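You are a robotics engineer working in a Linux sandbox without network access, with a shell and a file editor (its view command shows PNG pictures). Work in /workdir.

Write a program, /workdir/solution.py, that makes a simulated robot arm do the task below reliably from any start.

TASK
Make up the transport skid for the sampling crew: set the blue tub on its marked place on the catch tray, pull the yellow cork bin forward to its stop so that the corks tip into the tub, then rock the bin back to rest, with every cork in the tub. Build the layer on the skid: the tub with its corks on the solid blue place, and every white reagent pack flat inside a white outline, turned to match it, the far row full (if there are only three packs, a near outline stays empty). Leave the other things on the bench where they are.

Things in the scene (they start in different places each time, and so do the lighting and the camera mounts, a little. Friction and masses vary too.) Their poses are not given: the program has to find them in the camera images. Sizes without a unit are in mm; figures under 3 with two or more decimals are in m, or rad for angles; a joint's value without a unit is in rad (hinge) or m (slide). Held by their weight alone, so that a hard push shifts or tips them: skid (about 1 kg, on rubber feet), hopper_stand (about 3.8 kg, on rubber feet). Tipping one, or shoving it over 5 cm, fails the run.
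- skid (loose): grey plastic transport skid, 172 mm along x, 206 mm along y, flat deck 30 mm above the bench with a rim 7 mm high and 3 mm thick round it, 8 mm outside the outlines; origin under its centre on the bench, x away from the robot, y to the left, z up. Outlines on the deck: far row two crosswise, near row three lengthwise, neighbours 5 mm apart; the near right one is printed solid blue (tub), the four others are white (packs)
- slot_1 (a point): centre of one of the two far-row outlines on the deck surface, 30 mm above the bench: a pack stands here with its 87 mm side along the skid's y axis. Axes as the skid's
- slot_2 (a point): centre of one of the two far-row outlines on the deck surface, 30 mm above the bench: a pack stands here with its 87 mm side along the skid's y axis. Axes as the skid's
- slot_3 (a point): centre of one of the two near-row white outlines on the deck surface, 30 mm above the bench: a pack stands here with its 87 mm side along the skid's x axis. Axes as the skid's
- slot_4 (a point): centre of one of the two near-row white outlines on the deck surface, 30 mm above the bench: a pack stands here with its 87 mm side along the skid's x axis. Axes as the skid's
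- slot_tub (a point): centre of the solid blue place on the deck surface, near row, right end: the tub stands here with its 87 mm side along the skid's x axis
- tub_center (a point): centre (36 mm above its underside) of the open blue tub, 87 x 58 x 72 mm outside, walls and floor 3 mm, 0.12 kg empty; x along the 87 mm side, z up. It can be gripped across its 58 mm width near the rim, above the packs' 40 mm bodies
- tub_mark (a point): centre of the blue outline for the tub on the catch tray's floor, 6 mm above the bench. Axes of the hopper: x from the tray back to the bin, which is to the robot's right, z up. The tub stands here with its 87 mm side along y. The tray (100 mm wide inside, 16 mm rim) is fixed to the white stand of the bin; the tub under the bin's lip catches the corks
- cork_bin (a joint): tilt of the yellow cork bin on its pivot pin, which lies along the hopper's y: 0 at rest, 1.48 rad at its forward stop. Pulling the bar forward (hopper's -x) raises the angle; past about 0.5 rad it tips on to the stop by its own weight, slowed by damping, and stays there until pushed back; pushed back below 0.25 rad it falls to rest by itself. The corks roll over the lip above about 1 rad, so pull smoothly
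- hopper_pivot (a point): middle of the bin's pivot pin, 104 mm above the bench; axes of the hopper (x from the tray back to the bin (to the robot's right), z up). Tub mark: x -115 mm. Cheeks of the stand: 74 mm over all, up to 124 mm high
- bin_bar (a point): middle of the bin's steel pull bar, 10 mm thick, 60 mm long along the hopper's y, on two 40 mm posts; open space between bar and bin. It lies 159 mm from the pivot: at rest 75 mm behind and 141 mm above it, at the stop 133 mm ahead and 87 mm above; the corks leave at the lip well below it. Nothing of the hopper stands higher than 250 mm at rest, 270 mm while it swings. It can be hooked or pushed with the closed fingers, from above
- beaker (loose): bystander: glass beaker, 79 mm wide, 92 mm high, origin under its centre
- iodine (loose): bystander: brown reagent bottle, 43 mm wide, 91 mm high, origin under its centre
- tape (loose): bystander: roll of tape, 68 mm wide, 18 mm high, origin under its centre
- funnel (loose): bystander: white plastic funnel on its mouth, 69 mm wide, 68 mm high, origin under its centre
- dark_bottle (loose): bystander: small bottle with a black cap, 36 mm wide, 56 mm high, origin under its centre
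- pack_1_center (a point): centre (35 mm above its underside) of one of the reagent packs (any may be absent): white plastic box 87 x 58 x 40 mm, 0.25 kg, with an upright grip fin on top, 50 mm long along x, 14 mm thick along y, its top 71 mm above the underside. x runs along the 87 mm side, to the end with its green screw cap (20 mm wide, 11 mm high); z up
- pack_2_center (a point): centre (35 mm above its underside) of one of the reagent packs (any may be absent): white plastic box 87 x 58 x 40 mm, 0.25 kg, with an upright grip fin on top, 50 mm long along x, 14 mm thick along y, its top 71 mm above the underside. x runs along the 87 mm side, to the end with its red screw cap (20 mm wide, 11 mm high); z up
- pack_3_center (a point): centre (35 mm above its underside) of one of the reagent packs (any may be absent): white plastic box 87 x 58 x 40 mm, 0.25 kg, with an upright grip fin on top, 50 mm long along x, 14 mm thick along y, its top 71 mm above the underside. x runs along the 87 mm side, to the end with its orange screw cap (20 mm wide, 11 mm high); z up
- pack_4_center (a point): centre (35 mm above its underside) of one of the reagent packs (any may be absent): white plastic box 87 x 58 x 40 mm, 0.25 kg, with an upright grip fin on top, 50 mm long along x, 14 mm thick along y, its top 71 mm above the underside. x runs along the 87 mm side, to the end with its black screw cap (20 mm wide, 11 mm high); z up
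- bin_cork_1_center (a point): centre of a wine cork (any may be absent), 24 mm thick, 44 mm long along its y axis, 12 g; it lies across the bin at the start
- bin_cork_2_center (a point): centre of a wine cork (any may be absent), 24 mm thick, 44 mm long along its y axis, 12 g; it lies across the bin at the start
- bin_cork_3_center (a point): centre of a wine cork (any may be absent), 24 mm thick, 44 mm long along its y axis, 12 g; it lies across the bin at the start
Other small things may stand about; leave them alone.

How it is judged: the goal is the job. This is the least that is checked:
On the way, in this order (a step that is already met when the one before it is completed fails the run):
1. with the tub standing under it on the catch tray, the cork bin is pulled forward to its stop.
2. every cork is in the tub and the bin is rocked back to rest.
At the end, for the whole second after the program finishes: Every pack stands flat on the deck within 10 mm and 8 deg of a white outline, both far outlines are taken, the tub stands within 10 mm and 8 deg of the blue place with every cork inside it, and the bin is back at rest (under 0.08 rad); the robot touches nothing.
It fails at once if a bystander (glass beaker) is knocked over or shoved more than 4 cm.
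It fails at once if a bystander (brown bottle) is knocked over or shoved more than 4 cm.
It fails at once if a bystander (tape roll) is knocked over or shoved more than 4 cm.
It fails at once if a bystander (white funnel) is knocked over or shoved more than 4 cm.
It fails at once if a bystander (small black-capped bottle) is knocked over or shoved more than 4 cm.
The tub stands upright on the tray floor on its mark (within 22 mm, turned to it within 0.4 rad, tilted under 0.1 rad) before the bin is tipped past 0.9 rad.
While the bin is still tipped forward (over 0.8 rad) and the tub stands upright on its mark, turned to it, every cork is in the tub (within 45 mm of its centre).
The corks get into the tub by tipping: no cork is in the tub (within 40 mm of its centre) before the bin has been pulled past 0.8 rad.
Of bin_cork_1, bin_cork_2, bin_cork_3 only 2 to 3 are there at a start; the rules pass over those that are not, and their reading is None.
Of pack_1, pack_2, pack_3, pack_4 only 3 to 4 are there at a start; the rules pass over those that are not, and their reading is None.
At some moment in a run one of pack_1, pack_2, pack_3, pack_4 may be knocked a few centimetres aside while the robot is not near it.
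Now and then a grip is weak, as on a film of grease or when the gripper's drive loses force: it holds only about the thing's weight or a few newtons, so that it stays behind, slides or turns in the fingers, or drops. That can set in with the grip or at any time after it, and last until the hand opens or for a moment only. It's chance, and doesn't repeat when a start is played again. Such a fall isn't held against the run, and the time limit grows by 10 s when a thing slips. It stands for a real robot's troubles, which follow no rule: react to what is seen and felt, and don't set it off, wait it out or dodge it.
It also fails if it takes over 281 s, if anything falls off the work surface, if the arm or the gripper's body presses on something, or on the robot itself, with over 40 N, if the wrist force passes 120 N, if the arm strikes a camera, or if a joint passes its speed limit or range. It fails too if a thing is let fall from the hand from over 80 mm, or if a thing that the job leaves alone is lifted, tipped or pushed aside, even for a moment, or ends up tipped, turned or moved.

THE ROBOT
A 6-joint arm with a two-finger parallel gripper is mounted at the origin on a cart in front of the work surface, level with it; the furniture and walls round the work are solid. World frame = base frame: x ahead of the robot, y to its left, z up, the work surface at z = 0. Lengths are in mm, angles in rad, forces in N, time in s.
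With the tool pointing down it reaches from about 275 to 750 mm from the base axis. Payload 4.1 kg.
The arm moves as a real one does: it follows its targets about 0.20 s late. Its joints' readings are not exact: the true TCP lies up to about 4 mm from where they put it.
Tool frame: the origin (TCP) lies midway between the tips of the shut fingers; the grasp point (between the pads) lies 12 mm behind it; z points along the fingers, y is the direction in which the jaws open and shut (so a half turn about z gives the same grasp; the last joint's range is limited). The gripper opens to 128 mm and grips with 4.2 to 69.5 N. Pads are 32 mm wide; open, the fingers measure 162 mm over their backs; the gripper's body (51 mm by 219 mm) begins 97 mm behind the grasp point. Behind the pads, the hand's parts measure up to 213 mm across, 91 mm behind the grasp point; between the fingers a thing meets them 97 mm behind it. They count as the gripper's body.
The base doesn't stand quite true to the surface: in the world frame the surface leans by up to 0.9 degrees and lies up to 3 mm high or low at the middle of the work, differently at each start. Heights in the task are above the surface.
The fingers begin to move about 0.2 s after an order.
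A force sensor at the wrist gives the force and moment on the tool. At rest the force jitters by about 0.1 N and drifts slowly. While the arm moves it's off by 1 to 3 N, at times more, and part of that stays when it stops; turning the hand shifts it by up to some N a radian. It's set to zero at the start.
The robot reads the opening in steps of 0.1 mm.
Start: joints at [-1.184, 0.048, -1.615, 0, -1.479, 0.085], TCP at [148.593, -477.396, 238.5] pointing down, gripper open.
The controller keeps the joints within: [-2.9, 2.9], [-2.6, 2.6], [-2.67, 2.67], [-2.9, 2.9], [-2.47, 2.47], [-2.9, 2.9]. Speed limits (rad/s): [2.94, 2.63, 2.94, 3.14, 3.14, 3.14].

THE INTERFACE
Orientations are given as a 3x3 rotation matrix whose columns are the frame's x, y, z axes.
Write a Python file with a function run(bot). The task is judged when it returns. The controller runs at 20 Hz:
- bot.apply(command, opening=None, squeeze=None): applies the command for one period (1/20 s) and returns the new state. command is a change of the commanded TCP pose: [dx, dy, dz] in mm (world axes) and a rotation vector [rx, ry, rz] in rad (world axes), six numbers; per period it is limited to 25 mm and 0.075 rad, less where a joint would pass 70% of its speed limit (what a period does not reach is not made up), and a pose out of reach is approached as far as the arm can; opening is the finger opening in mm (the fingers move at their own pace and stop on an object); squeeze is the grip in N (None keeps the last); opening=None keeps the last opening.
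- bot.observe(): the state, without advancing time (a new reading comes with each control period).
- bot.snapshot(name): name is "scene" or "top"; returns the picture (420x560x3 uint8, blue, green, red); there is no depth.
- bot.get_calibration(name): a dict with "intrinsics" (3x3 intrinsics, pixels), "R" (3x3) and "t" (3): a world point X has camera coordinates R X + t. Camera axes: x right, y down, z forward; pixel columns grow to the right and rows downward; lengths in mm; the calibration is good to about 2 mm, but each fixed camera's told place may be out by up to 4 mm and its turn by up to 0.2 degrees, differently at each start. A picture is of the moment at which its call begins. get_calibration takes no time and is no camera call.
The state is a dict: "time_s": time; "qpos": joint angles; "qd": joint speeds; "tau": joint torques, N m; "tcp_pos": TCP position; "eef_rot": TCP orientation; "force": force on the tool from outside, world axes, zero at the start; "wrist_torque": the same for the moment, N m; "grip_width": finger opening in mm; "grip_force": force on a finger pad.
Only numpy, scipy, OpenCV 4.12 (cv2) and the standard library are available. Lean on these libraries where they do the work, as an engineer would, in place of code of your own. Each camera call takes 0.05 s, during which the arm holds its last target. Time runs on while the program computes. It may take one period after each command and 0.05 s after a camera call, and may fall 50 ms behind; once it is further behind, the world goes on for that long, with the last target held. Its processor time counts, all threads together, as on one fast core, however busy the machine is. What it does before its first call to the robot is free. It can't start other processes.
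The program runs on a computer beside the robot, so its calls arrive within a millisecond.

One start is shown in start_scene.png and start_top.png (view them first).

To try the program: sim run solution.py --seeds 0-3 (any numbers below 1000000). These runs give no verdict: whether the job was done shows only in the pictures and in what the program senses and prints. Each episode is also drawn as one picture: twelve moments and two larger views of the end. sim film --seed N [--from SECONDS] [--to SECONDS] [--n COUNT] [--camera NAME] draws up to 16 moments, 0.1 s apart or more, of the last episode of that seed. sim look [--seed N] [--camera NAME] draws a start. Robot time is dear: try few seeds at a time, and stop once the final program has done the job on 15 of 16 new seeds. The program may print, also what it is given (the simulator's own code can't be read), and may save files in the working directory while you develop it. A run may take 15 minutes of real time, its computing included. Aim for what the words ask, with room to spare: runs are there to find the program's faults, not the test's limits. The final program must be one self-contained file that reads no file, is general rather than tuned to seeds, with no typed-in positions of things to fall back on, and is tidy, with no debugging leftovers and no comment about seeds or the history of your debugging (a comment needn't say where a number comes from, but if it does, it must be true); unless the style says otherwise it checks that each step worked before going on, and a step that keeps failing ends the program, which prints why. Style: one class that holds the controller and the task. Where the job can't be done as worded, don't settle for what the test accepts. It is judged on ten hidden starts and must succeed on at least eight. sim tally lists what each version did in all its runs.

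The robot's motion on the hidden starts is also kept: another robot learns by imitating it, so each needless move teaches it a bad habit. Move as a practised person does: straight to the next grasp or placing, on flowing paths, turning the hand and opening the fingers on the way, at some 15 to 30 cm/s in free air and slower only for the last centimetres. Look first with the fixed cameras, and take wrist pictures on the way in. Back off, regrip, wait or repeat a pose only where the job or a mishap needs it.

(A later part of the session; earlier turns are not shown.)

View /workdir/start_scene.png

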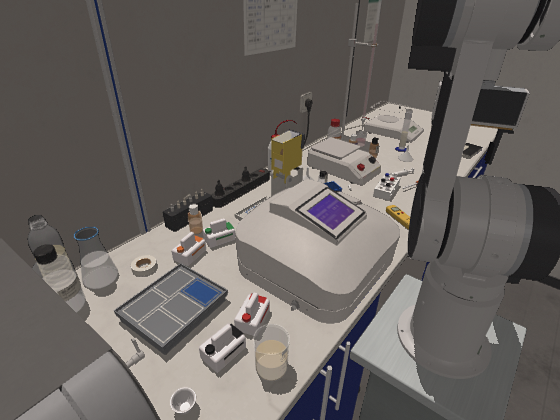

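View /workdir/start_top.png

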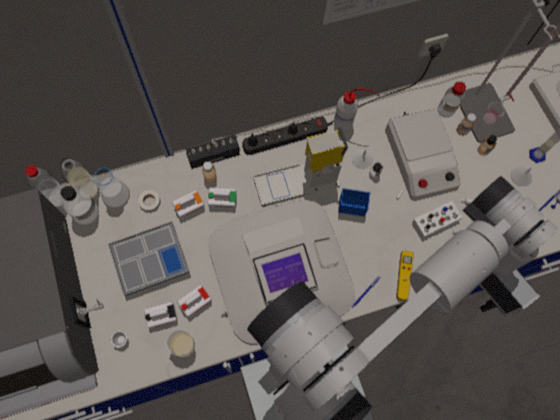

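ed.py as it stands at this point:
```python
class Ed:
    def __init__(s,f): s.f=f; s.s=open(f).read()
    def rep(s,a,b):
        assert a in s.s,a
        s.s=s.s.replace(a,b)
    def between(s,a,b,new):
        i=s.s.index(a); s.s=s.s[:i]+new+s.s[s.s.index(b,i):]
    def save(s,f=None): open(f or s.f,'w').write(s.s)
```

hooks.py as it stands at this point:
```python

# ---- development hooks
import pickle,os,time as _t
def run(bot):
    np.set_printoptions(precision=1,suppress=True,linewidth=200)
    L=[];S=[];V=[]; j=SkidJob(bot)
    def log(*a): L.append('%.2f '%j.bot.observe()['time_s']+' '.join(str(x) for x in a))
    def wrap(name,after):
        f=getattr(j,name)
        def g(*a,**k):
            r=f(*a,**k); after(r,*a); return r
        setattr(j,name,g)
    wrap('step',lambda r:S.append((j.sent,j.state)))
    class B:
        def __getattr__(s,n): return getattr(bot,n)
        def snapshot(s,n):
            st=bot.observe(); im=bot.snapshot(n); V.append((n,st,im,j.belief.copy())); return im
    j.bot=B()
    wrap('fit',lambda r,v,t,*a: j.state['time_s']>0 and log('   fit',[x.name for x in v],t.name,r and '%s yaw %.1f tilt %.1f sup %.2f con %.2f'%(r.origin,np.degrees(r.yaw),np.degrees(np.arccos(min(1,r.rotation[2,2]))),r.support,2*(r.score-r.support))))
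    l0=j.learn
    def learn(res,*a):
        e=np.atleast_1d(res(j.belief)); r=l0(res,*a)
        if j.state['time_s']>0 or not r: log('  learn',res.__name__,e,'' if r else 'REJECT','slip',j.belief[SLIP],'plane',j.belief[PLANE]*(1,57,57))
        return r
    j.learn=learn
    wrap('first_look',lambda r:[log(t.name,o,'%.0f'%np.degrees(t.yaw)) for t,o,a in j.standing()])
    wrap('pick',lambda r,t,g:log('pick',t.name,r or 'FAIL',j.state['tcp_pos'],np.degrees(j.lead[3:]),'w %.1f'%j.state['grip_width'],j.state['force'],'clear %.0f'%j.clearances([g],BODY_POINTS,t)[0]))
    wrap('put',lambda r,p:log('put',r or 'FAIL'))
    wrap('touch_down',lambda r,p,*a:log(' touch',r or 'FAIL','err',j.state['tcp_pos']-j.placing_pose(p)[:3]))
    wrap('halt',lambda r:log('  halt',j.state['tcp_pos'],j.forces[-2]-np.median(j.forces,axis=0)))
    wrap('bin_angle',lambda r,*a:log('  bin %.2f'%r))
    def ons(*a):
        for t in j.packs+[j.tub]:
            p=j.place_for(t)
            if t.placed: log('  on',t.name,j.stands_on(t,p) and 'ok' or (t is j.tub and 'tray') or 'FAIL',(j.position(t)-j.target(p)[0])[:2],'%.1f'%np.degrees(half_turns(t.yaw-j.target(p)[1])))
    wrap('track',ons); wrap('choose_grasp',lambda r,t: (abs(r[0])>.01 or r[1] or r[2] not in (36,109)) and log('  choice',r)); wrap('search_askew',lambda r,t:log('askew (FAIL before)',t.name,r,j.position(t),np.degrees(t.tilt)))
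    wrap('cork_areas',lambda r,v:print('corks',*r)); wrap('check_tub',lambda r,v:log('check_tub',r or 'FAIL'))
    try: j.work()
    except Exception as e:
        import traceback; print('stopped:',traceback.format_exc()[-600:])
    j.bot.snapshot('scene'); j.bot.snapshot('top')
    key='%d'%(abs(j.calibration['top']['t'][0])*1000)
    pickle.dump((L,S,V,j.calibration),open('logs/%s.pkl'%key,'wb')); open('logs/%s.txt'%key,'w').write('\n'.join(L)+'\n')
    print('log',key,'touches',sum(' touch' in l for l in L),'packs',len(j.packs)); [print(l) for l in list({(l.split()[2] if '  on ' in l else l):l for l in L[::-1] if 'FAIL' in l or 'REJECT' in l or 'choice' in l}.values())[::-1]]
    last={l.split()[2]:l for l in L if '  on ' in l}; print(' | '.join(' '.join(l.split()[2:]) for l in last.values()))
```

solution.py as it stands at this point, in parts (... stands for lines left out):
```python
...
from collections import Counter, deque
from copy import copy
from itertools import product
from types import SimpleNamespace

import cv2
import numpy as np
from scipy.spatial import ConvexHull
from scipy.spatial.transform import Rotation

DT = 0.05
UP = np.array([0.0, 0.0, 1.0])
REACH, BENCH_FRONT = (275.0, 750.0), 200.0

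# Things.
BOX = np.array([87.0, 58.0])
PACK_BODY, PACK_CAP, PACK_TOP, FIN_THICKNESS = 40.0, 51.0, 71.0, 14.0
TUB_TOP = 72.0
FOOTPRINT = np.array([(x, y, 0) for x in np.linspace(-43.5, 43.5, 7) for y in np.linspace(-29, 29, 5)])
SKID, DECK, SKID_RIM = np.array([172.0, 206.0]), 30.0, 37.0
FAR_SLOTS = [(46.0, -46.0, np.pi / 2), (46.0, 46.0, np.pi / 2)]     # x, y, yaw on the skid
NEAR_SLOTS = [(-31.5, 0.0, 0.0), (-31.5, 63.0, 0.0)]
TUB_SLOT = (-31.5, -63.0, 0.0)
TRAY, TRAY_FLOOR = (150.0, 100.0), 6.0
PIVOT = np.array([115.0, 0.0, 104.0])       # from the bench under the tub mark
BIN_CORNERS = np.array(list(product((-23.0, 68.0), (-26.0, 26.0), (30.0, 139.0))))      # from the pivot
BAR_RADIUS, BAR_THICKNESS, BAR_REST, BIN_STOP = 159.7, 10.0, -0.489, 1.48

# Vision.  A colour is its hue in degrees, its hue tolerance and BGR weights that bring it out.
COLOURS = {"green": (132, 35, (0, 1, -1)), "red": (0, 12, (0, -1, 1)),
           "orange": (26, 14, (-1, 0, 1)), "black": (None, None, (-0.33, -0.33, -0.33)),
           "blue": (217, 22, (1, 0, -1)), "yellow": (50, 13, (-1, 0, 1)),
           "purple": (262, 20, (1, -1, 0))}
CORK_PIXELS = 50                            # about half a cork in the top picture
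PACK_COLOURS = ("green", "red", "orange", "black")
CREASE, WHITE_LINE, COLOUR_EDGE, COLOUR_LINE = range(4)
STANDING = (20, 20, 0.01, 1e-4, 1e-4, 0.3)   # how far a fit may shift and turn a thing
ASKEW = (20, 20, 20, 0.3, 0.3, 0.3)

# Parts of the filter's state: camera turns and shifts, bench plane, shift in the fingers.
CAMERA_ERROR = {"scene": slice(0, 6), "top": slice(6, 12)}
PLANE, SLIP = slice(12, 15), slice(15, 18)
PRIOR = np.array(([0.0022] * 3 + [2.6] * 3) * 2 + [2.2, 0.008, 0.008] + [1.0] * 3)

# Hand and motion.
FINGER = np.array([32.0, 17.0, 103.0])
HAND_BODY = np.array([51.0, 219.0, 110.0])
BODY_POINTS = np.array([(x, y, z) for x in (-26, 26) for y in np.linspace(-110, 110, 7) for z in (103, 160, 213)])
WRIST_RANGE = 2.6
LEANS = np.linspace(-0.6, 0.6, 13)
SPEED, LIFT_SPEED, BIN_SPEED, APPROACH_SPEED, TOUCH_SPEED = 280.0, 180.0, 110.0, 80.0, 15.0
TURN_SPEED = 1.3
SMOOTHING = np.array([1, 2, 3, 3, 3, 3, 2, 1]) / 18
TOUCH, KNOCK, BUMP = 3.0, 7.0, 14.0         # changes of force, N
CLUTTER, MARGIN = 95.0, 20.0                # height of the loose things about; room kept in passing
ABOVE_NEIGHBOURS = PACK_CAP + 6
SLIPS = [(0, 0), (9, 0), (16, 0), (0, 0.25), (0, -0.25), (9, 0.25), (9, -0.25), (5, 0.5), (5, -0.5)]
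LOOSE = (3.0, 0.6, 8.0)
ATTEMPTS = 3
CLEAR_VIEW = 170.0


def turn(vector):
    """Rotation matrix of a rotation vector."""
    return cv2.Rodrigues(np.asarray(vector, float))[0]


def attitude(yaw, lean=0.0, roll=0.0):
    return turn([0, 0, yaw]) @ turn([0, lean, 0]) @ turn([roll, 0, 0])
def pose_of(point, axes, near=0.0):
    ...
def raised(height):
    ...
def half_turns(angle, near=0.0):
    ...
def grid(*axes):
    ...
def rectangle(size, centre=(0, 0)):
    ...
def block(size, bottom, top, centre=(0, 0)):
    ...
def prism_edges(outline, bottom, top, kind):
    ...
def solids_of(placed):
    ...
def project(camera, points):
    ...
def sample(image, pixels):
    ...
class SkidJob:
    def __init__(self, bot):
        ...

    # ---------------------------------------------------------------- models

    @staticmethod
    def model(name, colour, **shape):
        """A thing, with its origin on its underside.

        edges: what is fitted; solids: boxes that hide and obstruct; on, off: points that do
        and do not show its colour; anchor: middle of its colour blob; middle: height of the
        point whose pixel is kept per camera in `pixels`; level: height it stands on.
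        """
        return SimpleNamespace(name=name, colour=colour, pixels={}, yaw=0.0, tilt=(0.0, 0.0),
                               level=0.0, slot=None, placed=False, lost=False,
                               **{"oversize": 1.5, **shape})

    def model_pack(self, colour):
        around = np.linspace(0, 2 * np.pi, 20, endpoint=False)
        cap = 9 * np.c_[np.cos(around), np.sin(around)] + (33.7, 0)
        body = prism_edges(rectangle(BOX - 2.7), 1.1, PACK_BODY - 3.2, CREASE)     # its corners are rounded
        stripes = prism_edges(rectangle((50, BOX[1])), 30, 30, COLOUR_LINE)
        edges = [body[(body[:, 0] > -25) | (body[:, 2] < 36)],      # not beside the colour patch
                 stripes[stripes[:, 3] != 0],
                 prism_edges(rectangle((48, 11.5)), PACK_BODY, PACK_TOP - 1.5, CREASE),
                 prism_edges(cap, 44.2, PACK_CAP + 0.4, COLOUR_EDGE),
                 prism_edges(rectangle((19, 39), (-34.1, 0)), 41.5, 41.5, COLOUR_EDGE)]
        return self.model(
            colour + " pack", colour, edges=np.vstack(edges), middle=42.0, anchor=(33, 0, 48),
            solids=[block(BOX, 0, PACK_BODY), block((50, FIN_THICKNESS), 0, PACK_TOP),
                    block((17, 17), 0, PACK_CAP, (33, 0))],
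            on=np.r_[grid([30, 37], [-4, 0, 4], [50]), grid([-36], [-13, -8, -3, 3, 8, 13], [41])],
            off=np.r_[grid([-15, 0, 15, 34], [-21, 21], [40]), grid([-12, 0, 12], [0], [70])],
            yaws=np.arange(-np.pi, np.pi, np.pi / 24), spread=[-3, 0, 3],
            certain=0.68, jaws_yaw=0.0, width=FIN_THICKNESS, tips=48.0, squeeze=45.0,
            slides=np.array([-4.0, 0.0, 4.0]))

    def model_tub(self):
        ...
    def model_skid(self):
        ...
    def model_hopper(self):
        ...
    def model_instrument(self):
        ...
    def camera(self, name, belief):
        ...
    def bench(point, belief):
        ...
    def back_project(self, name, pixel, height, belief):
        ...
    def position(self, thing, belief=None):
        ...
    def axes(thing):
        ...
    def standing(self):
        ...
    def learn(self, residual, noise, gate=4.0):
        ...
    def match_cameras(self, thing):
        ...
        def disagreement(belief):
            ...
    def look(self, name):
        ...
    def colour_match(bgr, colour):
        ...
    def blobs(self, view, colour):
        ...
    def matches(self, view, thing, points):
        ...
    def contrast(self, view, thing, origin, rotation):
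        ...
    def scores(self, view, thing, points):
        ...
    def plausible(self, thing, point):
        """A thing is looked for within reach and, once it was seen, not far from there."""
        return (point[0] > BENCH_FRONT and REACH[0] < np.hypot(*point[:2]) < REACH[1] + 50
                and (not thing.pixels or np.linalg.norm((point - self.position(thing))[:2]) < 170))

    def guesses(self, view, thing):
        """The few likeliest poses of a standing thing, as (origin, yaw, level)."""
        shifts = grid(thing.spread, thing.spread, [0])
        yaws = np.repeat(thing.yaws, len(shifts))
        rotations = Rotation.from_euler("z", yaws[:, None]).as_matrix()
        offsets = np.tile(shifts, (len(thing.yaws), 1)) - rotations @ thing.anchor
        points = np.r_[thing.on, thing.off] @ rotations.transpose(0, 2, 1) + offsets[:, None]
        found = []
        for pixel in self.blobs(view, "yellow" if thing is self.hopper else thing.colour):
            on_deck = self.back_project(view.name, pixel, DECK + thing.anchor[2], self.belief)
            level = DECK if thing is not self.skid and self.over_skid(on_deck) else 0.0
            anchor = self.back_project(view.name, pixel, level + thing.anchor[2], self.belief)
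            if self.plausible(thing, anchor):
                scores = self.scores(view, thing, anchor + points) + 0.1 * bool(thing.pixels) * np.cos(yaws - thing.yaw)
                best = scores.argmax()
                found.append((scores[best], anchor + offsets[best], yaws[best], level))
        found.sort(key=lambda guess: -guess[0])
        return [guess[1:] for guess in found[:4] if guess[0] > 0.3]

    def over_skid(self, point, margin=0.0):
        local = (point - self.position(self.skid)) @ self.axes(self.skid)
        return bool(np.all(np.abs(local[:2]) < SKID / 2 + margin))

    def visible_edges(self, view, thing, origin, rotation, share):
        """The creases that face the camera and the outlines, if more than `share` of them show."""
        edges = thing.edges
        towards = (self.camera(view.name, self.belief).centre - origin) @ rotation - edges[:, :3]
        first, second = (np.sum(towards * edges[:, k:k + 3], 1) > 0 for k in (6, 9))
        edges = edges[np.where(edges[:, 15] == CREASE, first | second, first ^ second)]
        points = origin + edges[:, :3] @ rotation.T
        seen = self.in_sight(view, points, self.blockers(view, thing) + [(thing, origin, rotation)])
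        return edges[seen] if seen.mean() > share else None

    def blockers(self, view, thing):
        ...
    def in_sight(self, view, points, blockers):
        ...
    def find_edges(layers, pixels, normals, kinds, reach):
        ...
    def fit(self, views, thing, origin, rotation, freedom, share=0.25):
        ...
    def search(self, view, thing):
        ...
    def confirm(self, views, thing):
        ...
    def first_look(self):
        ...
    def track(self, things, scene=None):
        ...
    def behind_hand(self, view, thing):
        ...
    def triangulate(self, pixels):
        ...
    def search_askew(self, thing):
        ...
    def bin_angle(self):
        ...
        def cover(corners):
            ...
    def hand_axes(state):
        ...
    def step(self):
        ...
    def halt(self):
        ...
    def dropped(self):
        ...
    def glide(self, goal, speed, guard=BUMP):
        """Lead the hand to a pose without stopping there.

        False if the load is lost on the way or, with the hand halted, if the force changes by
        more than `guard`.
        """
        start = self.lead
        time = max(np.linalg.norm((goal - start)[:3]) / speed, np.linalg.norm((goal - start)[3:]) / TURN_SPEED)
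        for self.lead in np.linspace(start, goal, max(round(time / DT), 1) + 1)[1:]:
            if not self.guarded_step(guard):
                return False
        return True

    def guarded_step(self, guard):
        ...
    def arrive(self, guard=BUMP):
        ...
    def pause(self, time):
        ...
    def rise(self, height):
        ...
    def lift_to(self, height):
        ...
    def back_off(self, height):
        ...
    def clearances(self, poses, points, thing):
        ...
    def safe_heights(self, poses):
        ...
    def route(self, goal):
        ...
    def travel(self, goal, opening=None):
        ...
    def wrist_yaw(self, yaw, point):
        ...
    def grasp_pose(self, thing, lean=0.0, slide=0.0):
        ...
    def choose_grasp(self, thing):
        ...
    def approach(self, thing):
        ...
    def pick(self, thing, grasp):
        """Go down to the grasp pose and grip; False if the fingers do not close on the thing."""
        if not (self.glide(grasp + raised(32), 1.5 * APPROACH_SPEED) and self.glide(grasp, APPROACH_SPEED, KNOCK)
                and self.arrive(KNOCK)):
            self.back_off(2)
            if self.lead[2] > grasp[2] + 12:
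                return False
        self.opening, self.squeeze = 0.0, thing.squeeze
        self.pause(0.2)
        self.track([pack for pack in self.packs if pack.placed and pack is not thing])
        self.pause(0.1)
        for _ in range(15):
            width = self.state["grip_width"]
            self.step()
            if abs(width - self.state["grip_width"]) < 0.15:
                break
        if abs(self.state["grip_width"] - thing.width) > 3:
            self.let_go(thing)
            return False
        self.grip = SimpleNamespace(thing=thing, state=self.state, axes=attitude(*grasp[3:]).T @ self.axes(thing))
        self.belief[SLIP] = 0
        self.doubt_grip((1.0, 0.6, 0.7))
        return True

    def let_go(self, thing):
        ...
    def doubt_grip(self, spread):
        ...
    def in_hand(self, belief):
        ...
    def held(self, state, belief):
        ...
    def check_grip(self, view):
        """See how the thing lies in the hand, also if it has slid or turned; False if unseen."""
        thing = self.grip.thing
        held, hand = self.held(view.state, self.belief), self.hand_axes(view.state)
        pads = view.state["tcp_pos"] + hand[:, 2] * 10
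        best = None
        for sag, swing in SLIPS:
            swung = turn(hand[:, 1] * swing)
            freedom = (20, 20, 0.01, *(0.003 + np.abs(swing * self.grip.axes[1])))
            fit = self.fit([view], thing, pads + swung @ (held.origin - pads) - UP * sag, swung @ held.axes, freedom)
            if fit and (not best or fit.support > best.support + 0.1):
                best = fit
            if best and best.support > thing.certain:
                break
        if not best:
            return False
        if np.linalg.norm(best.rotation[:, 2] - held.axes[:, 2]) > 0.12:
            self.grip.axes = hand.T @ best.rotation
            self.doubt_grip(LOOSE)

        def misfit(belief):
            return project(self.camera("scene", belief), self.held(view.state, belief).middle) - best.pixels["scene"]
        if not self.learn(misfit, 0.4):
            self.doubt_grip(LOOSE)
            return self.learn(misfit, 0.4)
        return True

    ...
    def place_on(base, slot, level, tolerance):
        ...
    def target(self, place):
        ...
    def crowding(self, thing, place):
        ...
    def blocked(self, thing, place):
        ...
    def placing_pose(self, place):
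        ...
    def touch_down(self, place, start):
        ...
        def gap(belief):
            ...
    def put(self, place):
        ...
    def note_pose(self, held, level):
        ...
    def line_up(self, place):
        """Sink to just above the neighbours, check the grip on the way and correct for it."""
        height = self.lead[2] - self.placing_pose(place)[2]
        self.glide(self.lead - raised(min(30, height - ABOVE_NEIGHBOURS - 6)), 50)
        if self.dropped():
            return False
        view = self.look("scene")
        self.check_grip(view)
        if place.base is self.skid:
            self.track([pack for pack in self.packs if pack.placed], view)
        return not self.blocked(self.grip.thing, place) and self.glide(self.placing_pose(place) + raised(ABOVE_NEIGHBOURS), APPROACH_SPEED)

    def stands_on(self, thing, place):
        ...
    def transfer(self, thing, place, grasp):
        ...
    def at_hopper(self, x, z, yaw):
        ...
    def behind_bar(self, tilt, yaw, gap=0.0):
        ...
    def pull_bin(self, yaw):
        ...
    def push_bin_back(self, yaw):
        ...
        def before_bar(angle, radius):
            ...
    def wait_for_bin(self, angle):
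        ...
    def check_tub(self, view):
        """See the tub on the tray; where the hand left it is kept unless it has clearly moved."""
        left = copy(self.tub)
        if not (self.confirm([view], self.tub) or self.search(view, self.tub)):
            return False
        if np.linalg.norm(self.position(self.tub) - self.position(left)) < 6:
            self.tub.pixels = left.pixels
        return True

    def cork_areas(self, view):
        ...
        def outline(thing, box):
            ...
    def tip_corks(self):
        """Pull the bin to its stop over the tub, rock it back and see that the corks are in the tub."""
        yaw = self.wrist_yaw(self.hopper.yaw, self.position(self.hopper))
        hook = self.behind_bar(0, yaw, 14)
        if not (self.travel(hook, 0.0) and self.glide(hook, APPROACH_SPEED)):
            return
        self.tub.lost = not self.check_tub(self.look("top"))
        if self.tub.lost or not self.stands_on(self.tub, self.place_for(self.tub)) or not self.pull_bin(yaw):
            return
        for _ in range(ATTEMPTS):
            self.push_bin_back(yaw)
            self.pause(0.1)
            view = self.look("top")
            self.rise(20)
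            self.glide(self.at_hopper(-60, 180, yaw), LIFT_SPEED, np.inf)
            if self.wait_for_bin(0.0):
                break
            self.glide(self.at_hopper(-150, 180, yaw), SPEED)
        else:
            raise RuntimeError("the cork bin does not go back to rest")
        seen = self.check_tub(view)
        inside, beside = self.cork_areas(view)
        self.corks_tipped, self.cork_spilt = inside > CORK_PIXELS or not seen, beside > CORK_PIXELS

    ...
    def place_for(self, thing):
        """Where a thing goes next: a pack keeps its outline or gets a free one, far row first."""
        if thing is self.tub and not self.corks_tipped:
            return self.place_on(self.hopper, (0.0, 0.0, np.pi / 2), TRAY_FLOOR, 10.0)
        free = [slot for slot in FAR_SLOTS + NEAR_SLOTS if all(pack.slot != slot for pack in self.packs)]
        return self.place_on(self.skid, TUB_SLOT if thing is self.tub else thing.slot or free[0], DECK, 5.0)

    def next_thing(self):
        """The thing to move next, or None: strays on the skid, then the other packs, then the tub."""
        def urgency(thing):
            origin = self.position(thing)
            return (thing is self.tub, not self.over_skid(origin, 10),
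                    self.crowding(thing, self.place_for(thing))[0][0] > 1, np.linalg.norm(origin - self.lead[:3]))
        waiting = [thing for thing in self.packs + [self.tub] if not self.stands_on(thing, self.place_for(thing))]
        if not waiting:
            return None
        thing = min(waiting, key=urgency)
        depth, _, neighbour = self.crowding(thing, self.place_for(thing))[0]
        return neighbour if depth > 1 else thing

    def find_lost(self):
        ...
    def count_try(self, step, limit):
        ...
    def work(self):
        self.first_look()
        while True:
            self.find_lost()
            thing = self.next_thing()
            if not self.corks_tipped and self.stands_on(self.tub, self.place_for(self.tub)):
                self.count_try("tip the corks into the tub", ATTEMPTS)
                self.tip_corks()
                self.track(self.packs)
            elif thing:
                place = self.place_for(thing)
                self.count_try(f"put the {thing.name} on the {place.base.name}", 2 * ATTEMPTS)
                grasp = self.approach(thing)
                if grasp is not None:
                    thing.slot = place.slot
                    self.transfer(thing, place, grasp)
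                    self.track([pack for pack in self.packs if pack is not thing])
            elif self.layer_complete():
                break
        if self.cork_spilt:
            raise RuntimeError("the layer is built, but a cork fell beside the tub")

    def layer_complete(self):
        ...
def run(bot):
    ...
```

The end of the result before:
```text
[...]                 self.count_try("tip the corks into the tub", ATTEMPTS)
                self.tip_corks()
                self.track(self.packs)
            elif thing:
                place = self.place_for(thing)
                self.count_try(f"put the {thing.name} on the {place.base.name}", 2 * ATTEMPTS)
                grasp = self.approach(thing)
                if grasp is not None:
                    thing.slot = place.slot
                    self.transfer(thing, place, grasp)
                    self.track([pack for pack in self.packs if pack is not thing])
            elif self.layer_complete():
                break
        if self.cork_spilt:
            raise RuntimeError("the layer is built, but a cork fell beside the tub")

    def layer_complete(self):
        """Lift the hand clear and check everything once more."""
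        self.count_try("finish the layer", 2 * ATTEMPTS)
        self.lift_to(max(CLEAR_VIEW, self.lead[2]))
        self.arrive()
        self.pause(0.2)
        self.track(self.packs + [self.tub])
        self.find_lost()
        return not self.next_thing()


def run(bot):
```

```bash
cd /workdir; python3 - <<'E'
from ed import Ed
e=Ed('solution.py')
e.between("DT = 0.05","\n\ndef turn(",'''DT = 0.05
UP = np.array([0.0, 0.0, 1.0])
REACH = (275.0, 750.0)
CART_FRONT = 200.0                          # nothing is looked for behind this x
ATTEMPTS = 3

# Shapes of the things.
BOX = np.array([87.0, 58.0])                # packs, tub and outlines
FOOTPRINT = np.array(list(product(np.linspace(-43.5, 43.5, 7), np.linspace(-29, 29, 5), [0])))
PACK_BODY, PACK_CAP, PACK_TOP, FIN_THICKNESS = 40.0, 51.0, 71.0, 14.0
TUB_TOP = 72.0
SKID, DECK = np.array([172.0, 206.0]), 30.0
FAR_SLOTS = [(46.0, -46.0, np.pi / 2), (46.0, 46.0, np.pi / 2)]     # x, y, yaw on the skid
NEAR_SLOTS = [(-31.5, 0.0, 0.0), (-31.5, 63.0, 0.0)]
TUB_SLOT = (-31.5, -63.0, 0.0)
TRAY, TRAY_FLOOR = np.array([150.0, 100.0]), 6.0
PIVOT = np.array([115.0, 0.0, 104.0])       # from the bench under the tub mark
BIN_CORNERS = np.array(list(product((-23, 68), (-26, 26), (30, 139))))      # from the pivot
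BAR_RADIUS, BAR_THICKNESS, BAR_REST, BIN_STOP = 159.7, 10.0, -0.489, 1.48

# Vision.  A colour is its hue in degrees, its hue tolerance and BGR weights that bring it out.
COLOURS = {"green": (132, 35, (0, 1, -1)), "red": (0, 12, (0, -1, 1)),
           "orange": (26, 14, (-1, 0, 1)), "black": (None, None, (-0.33, -0.33, -0.33)),
           "blue": (217, 22, (1, 0, -1)), "yellow": (50, 13, None), "purple": (262, 20, None)}
PACK_COLOURS = ("green", "red", "orange", "black")
CORK_PIXELS = 50                            # about half a cork in the top picture
CREASE, WHITE_LINE, COLOUR_EDGE, COLOUR_LINE = range(4)
STANDING = (20, 20, 0.01, 1e-4, 1e-4, 0.3)  # how far a fit may shift and turn a thing
ASKEW = (20, 20, 20, 0.3, 0.3, 0.3)
SLIPS = [(0, 0), (9, 0), (16, 0), (0, 0.25), (0, -0.25),        # sag and swing in the fingers
         (9, 0.25), (9, -0.25), (5, 0.5), (5, -0.5)]

# Parts of the filter's state: camera turns and shifts, bench plane, shift in the fingers.
CAMERA_ERROR = {"scene": slice(0, 6), "top": slice(6, 12)}
PLANE, SLIP = slice(12, 15), slice(15, 18)
FIRM, LOOSE = (1.0, 0.6, 0.7), (3.0, 0.6, 8.0)                  # spreads of that shift
PRIOR = np.array(([0.0022] * 3 + [2.6] * 3) * 2 + [2.2, 0.008, 0.008, *FIRM])

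# Hand and motion.
FINGER = np.array([32.0, 17.0, 103.0])
HAND_BODY = np.array([51.0, 219.0, 110.0])
BODY_POINTS = np.array(list(product((-26, 26), np.linspace(-110, 110, 7), (103, 160, 213))))
WRIST_RANGE = 2.6
LEANS = np.linspace(-0.6, 0.6, 13)
SPEED, LIFT_SPEED, BIN_SPEED, APPROACH_SPEED, TOUCH_SPEED = 280.0, 180.0, 110.0, 80.0, 15.0
TURN_SPEED = 1.3
SMOOTHING = np.array([1, 2, 3, 3, 3, 3, 2, 1]) / 18
TOUCH, KNOCK, BUMP = 3.0, 7.0, 14.0         # changes of force that stop a move, in N
CLUTTER, MARGIN = 95.0, 20.0                # height of the loose things; room kept in passing
ABOVE_NEIGHBOURS = PACK_CAP + 6
CLEAR_VIEW = 170.0                          # TCP height at which the whole layer can be seen
''')
e.rep("BENCH_FRONT","CART_FRONT"); e.rep("self.doubt_grip((1.0, 0.6, 0.7))","self.doubt_grip(FIRM)")
e.rep('''        for self.lead in np.linspace(start, goal, max(round(time / DT), 1) + 1)[1:]:
''','''        for pose in np.linspace(start, goal, max(round(time / DT), 1) + 1)[1:]:
            self.lead = pose
''')
e.between("            on_deck = self.back_project","            anchor = self.back","""            level = self.level_under(view.name, pixel, thing.anchor[2]) if thing.movable else 0.0
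""")
e.between("    def over_skid(","    def visible_edges(",'''    def level_under(self, name, pixel, height):
        """Height of the deck, tray or bench under a pixel that shows something `height` above it."""
        for base, size, level in ((self.skid, SKID, DECK), (self.hopper, TRAY, TRAY_FLOOR)):
            if self.over(base, size, self.back_project(name, pixel, level + height, self.belief)):
                return level
        return 0.0

    def over(self, base, size, point):
        local = (point - self.position(base)) @ self.axes(base)
        return bool(np.all(np.abs(local[:2]) < size / 2))

''')
e.rep("self.over_skid(origin, 10)","self.over(self.skid, SKID + 20, origin)")
e.between('''        edges: what is fitted;''',"    def model_pack(",'''        Shape: `edges` are fitted; `solids` are boxes that hide and obstruct, `oversize` larger
        than what surely hides; `on` and `off` are points that do and do not show its colour;
        `anchor` is the middle of its spot of colour, tried at `yaws` and within `spread`;
        `certain` is the share of its edges that a good fit finds.
        Grip: `width` between the jaws, which are turned by `jaws_yaw`, with the finger `tips`
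        at that height and one of `slides` off its centre.
        Pose: `pixels` of its point at height `middle` in each camera, which stay true as the
        calibration improves, and the `level` it stands on.
        """
        return SimpleNamespace(name=name, colour=colour, movable="width" in shape, pixels={}, yaw=0.0,
                               tilt=(0.0, 0.0), level=0.0, slot=None, placed=False, lost=False,
                               **{"oversize": 1.5, **shape})

''')
e.rep('''        return not self.blocked(self.grip.thing, place) and self.glide(self.placing_pose(place) + raised(ABOVE_NEIGHBOURS), APPROACH_SPEED)''','''        return (not self.blocked(self.grip.thing, place)
                and self.glide(self.placing_pose(place) + raised(ABOVE_NEIGHBOURS), APPROACH_SPEED))''')
e.rep("if not (self.confirm([view], self.tub) or self.search(view, self.tub)):","if not self.confirm([view], self.tub):")
e.rep('''    def next_thing(self):''','''    def in_place(self, thing):
        """A tub that fell on to the tray does not count: it might rest on the rim."""
        place = self.place_for(thing)
        return self.stands_on(thing, place) and (thing.placed or place.base is self.skid)

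    def next_thing(self):''')
e.rep("if not self.stands_on(thing, self.place_for(thing))]","if not self.in_place(thing)]")
e.rep("self.stands_on(self.tub, self.place_for(self.tub))","self.in_place(self.tub)")
e.rep('''also if it has slid or turned; False if unseen."""''','''also if it has slid or turned."""''')
e.rep('''        if not best:
            return False
        if np.linalg''','''        if not best:
            return
        if np.linalg''')
e.rep('''            return self.learn(misfit, 0.4)
        return True
''','''            self.learn(misfit, 0.4)
''')
e.save()
e=Ed('hooks.py')
e.rep('''        def snapshot(s,n):''','''        g=None;n=0;k=0
        def apply(s,c,o,q):
            if INJECT and j.grip:
                if j.grip is not s.g: s.g=j.grip; s.n+=1; s.k=0
                s.k+=1
                if s.n in plan and plan[s.n]<=s.k<plan[s.n]+4:
                    o=j.grip.thing.width+10
                    if s.k==plan[s.n]: print('INJECT',j.grip.thing.name,j.state['time_s'],j.state['tcp_pos'])
            return bot.apply(c,o,q)
        def snapshot(s,n):''')
e.rep("    class B:","    rg=np.random.default_rng(int(abs(j.calibration['top']['t'][0])*1000)); plan={int(n):int(rg.integers(12,30)) for n in (rg.integers(1,3),rg.integers(4,8))}\n    class B:")
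e.save()
E
cat > dev.sh <<'E'
(cat solution.py hooks.py; echo "INJECT=${2:-0}") > dev.py; sim run dev.py --seeds $1
E
time sh dev.sh 7,12,13,14 1
```

```text
seed 7: stopped at 51.68 s: the force at the wrist passed 120 N (51.68 s, 1.32 s of it while the program computed)
  peaks (forces smoothed over 0.04 s; joint_speed as a share of its limit): {'wrist_N': 120.62, 'joint_speed': 0.51}
  printed:
    INJECT red pack 5.9083 [673.4  36.4  78.3]
    the red pack slipped from the fingers
    corks 196 0
    INJECT red pack 50.925 [595.5 281.1 148.5]
    the red pack slipped from the fingers
seed 12: ran (44.5 s, 2.2 s of it while the program computed)
  peaks (forces smoothed over 0.04 s; joint_speed as a share of its limit): {'wrist_N': 23.62, 'joint_speed': 0.47}
  printed:
    INJECT black pack 14.5583 [656.3 174.2  76.2]
    the black pack slipped from the fingers
    the red pack slipped from the fingers
    INJECT orange pack 39.7 [416.4 366.7 170.3]
    the orange pack slipped from the fingers
    stopped: Traceback (most recent call last):
      File "/workdir/dev.py", line 1170, in run
        try: j.work()
             ~~~~~~^^
      File "/workdir/dev.py", line 1088, in work
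        self.find_lost()
        ~~~~~~~~~~~~~~^^
      File "/workdir/dev.py", line 1078, in find_lost
        raise RuntimeError(f"cannot find the {thing.name} standing anywhere near where it was")
    RuntimeError: cannot find the orange pack standing anywhere near where it was
    
    log 123043 touches 3 packs 4
    1.61   choice (np.float64(0.19999999999999996), np.float64(0.0), 36.0)
    15.11 put FAIL
    18.33 askew (FAIL before) black pack True [622.  170.8  -1.4] [0. 0.]
    29.30 put FAIL
    40.25 put FAIL
    42.80 askew (FAIL before) orange pack False [513.2 399.2  -3.3] [0. 0.]
    42.95 askew (FAIL before) orange pack False [513.2 399.2  -3.3] [0. 0.]
    43.10 askew (FAIL before) orange pack False [513.2 399.2  -3.3] [0. 0.]
    green pack ok [-1.3 -0.5] -1.0 | black pack ok [-0.8 0.7] 0.7 | red pack ok [ 0.1 -0.4] -0.8
seed 13: ran (13.72 s, 3.17 s of it while the program computed)
  peaks (forces smoothed over 0.04 s; joint_speed as a share of its limit): {'wrist_N': 4.86, 'joint_speed': 0.23}
  printed:
    INJECT black pack 7.2417 [665.5  54.2 155.5]
    the black pack slipped from the fingers
    stopped: Traceback (most recent call last):
      File "/workdir/dev.py", line 1170, in run
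        try: j.work()
             ~~~~~~^^
      File "/workdir/dev.py", line 1088, in work
        self.find_lost()
        ~~~~~~~~~~~~~~^^
      File "/workdir/dev.py", line 1078, in find_lost
        raise RuntimeError(f"cannot find the {thing.name} standing anywhere near where it was")
    RuntimeError: cannot find the black pack standing anywhere near where it was
    
    log 143256 touches 0 packs 3
    7.79 put FAIL
    11.19 askew (FAIL before) black pack False [633.4 187.9  -0.8] [0. 0.]
    11.78 askew (FAIL before) black pack False [633.4 187.9  -0.8] [0. 0.]
    12.32 askew (FAIL before) black pack False [633.4 187.9  -0.8] [0. 0.]
seed 14: ran (97.43 s, 2.18 s of it while the program computed)
  peaks (forces smoothed over 0.04 s; joint_speed as a share of its limit): {'wrist_N': 50.19, 'joint_speed': 0.46}
  printed:
    INJECT orange pack 15.7583 [432.9 283.4 169.4]
    the orange pack slipped from the fingers
    corks 113 0
    INJECT tub 51.6583 [670.8 -64.4 173. ]
    the tub slipped from the fingers
    missed the tub
    missed the tub
    missed the tub
    missed the tub
    missed the tub
    stopped: Traceback (most recent call last):
      File "/workdir/dev.py", line 1170, in run
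        try: j.work()
             ~~~~~~^^
      File "/workdir/dev.py", line 1096, in work
        self.count_try(f"put the {thing.name} on the {place.base.name}", 2 * ATTEMPTS)
        ~~~~~~~~~~~~~~^^^^^^^^^^^^^^^^^^^^^^^^^^^^^^^^^^^^^^^^^^^^^^^^^^^^^^^^^^^^^^^^
      File "/workdir/dev.py", line 1083, in count_try
        raise RuntimeError(f"failed {limit} times to {step}")
    RuntimeError: failed 6 times to put the tub on the skid
    
    log 148448 touches 7 packs 3
    16.31 put FAIL
    19.16 askew (FAIL before) orange pack True [507.8 333.3  27.1] [0. 0.]
    52.21 put FAIL
    55.01 askew (FAIL before) tub True [678.9  41.2  -0.1] [0. 0.]
    50.26   on orange pack FAIL [-10.7   9.7] 0.1
    62.11   on red pack FAIL [-4.8  0.1] 4.5
    71.06 pick tub FAIL [677.8  41.4  77.3] [-81.1   0.    0. ] w 109.0 [-0.  -0.1  0.2] clear 22
    73.66 askew (FAIL before) tub True [679.3  40.9  -0.3] [0. 0.]
    76.71 pick tub FAIL [678.   40.1  78.5] [-80.9   0.    0. ] w 109.0 [ 0.1 -0.   0. ] clear 22
    79.21 askew (FAIL before) tub True [679.3  40.9  -0.3] [0. 0.]
    82.26 pick tub FAIL [678.   40.1  78.5] [-80.8   0.    0. ] w 109.0 [ 0.  -0.4 -0.2] clear 22
    84.76 askew (FAIL before) tub True [679.3  40.9  -0.3] [0. 0.]
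    87.81 pick tub FAIL [678.   40.1  78.5] [-80.8   0.    0. ] w 109.0 [-0.3 -0.2 -0.1] clear 22
    90.31 askew (FAIL before) tub True [679.3  40.9  -0.3] [0. 0.]
    93.36 pick tub FAIL [678.   40.1  78.5] [-80.8   0.    0. ] w 109.0 [-0.  -0.3 -0. ] clear 22
    95.86 askew (FAIL before) tub True [679.3  40.9  -0.3] [0. 0.]
    green pack ok [-1.9 -0.2] -1.2 | orange pack ok [-0.5 0.5] 0.1 | red pack ok [-0.3 0.2] -0.1 | tub tray [ 124.6 -371.7] -13.1
seed 7 drawn, picture: /workdir/pics/film_25_7.png
seed 12 drawn, picture: /workdir/pics/film_25_12.png
seed 13 drawn, picture: /workdir/pics/film_25_13.png
seed 14 drawn, picture: /workdir/pics/film_25_14.png
4 run

real	3m50.034s
user	0m0.040s
sys	0m0.023s
```

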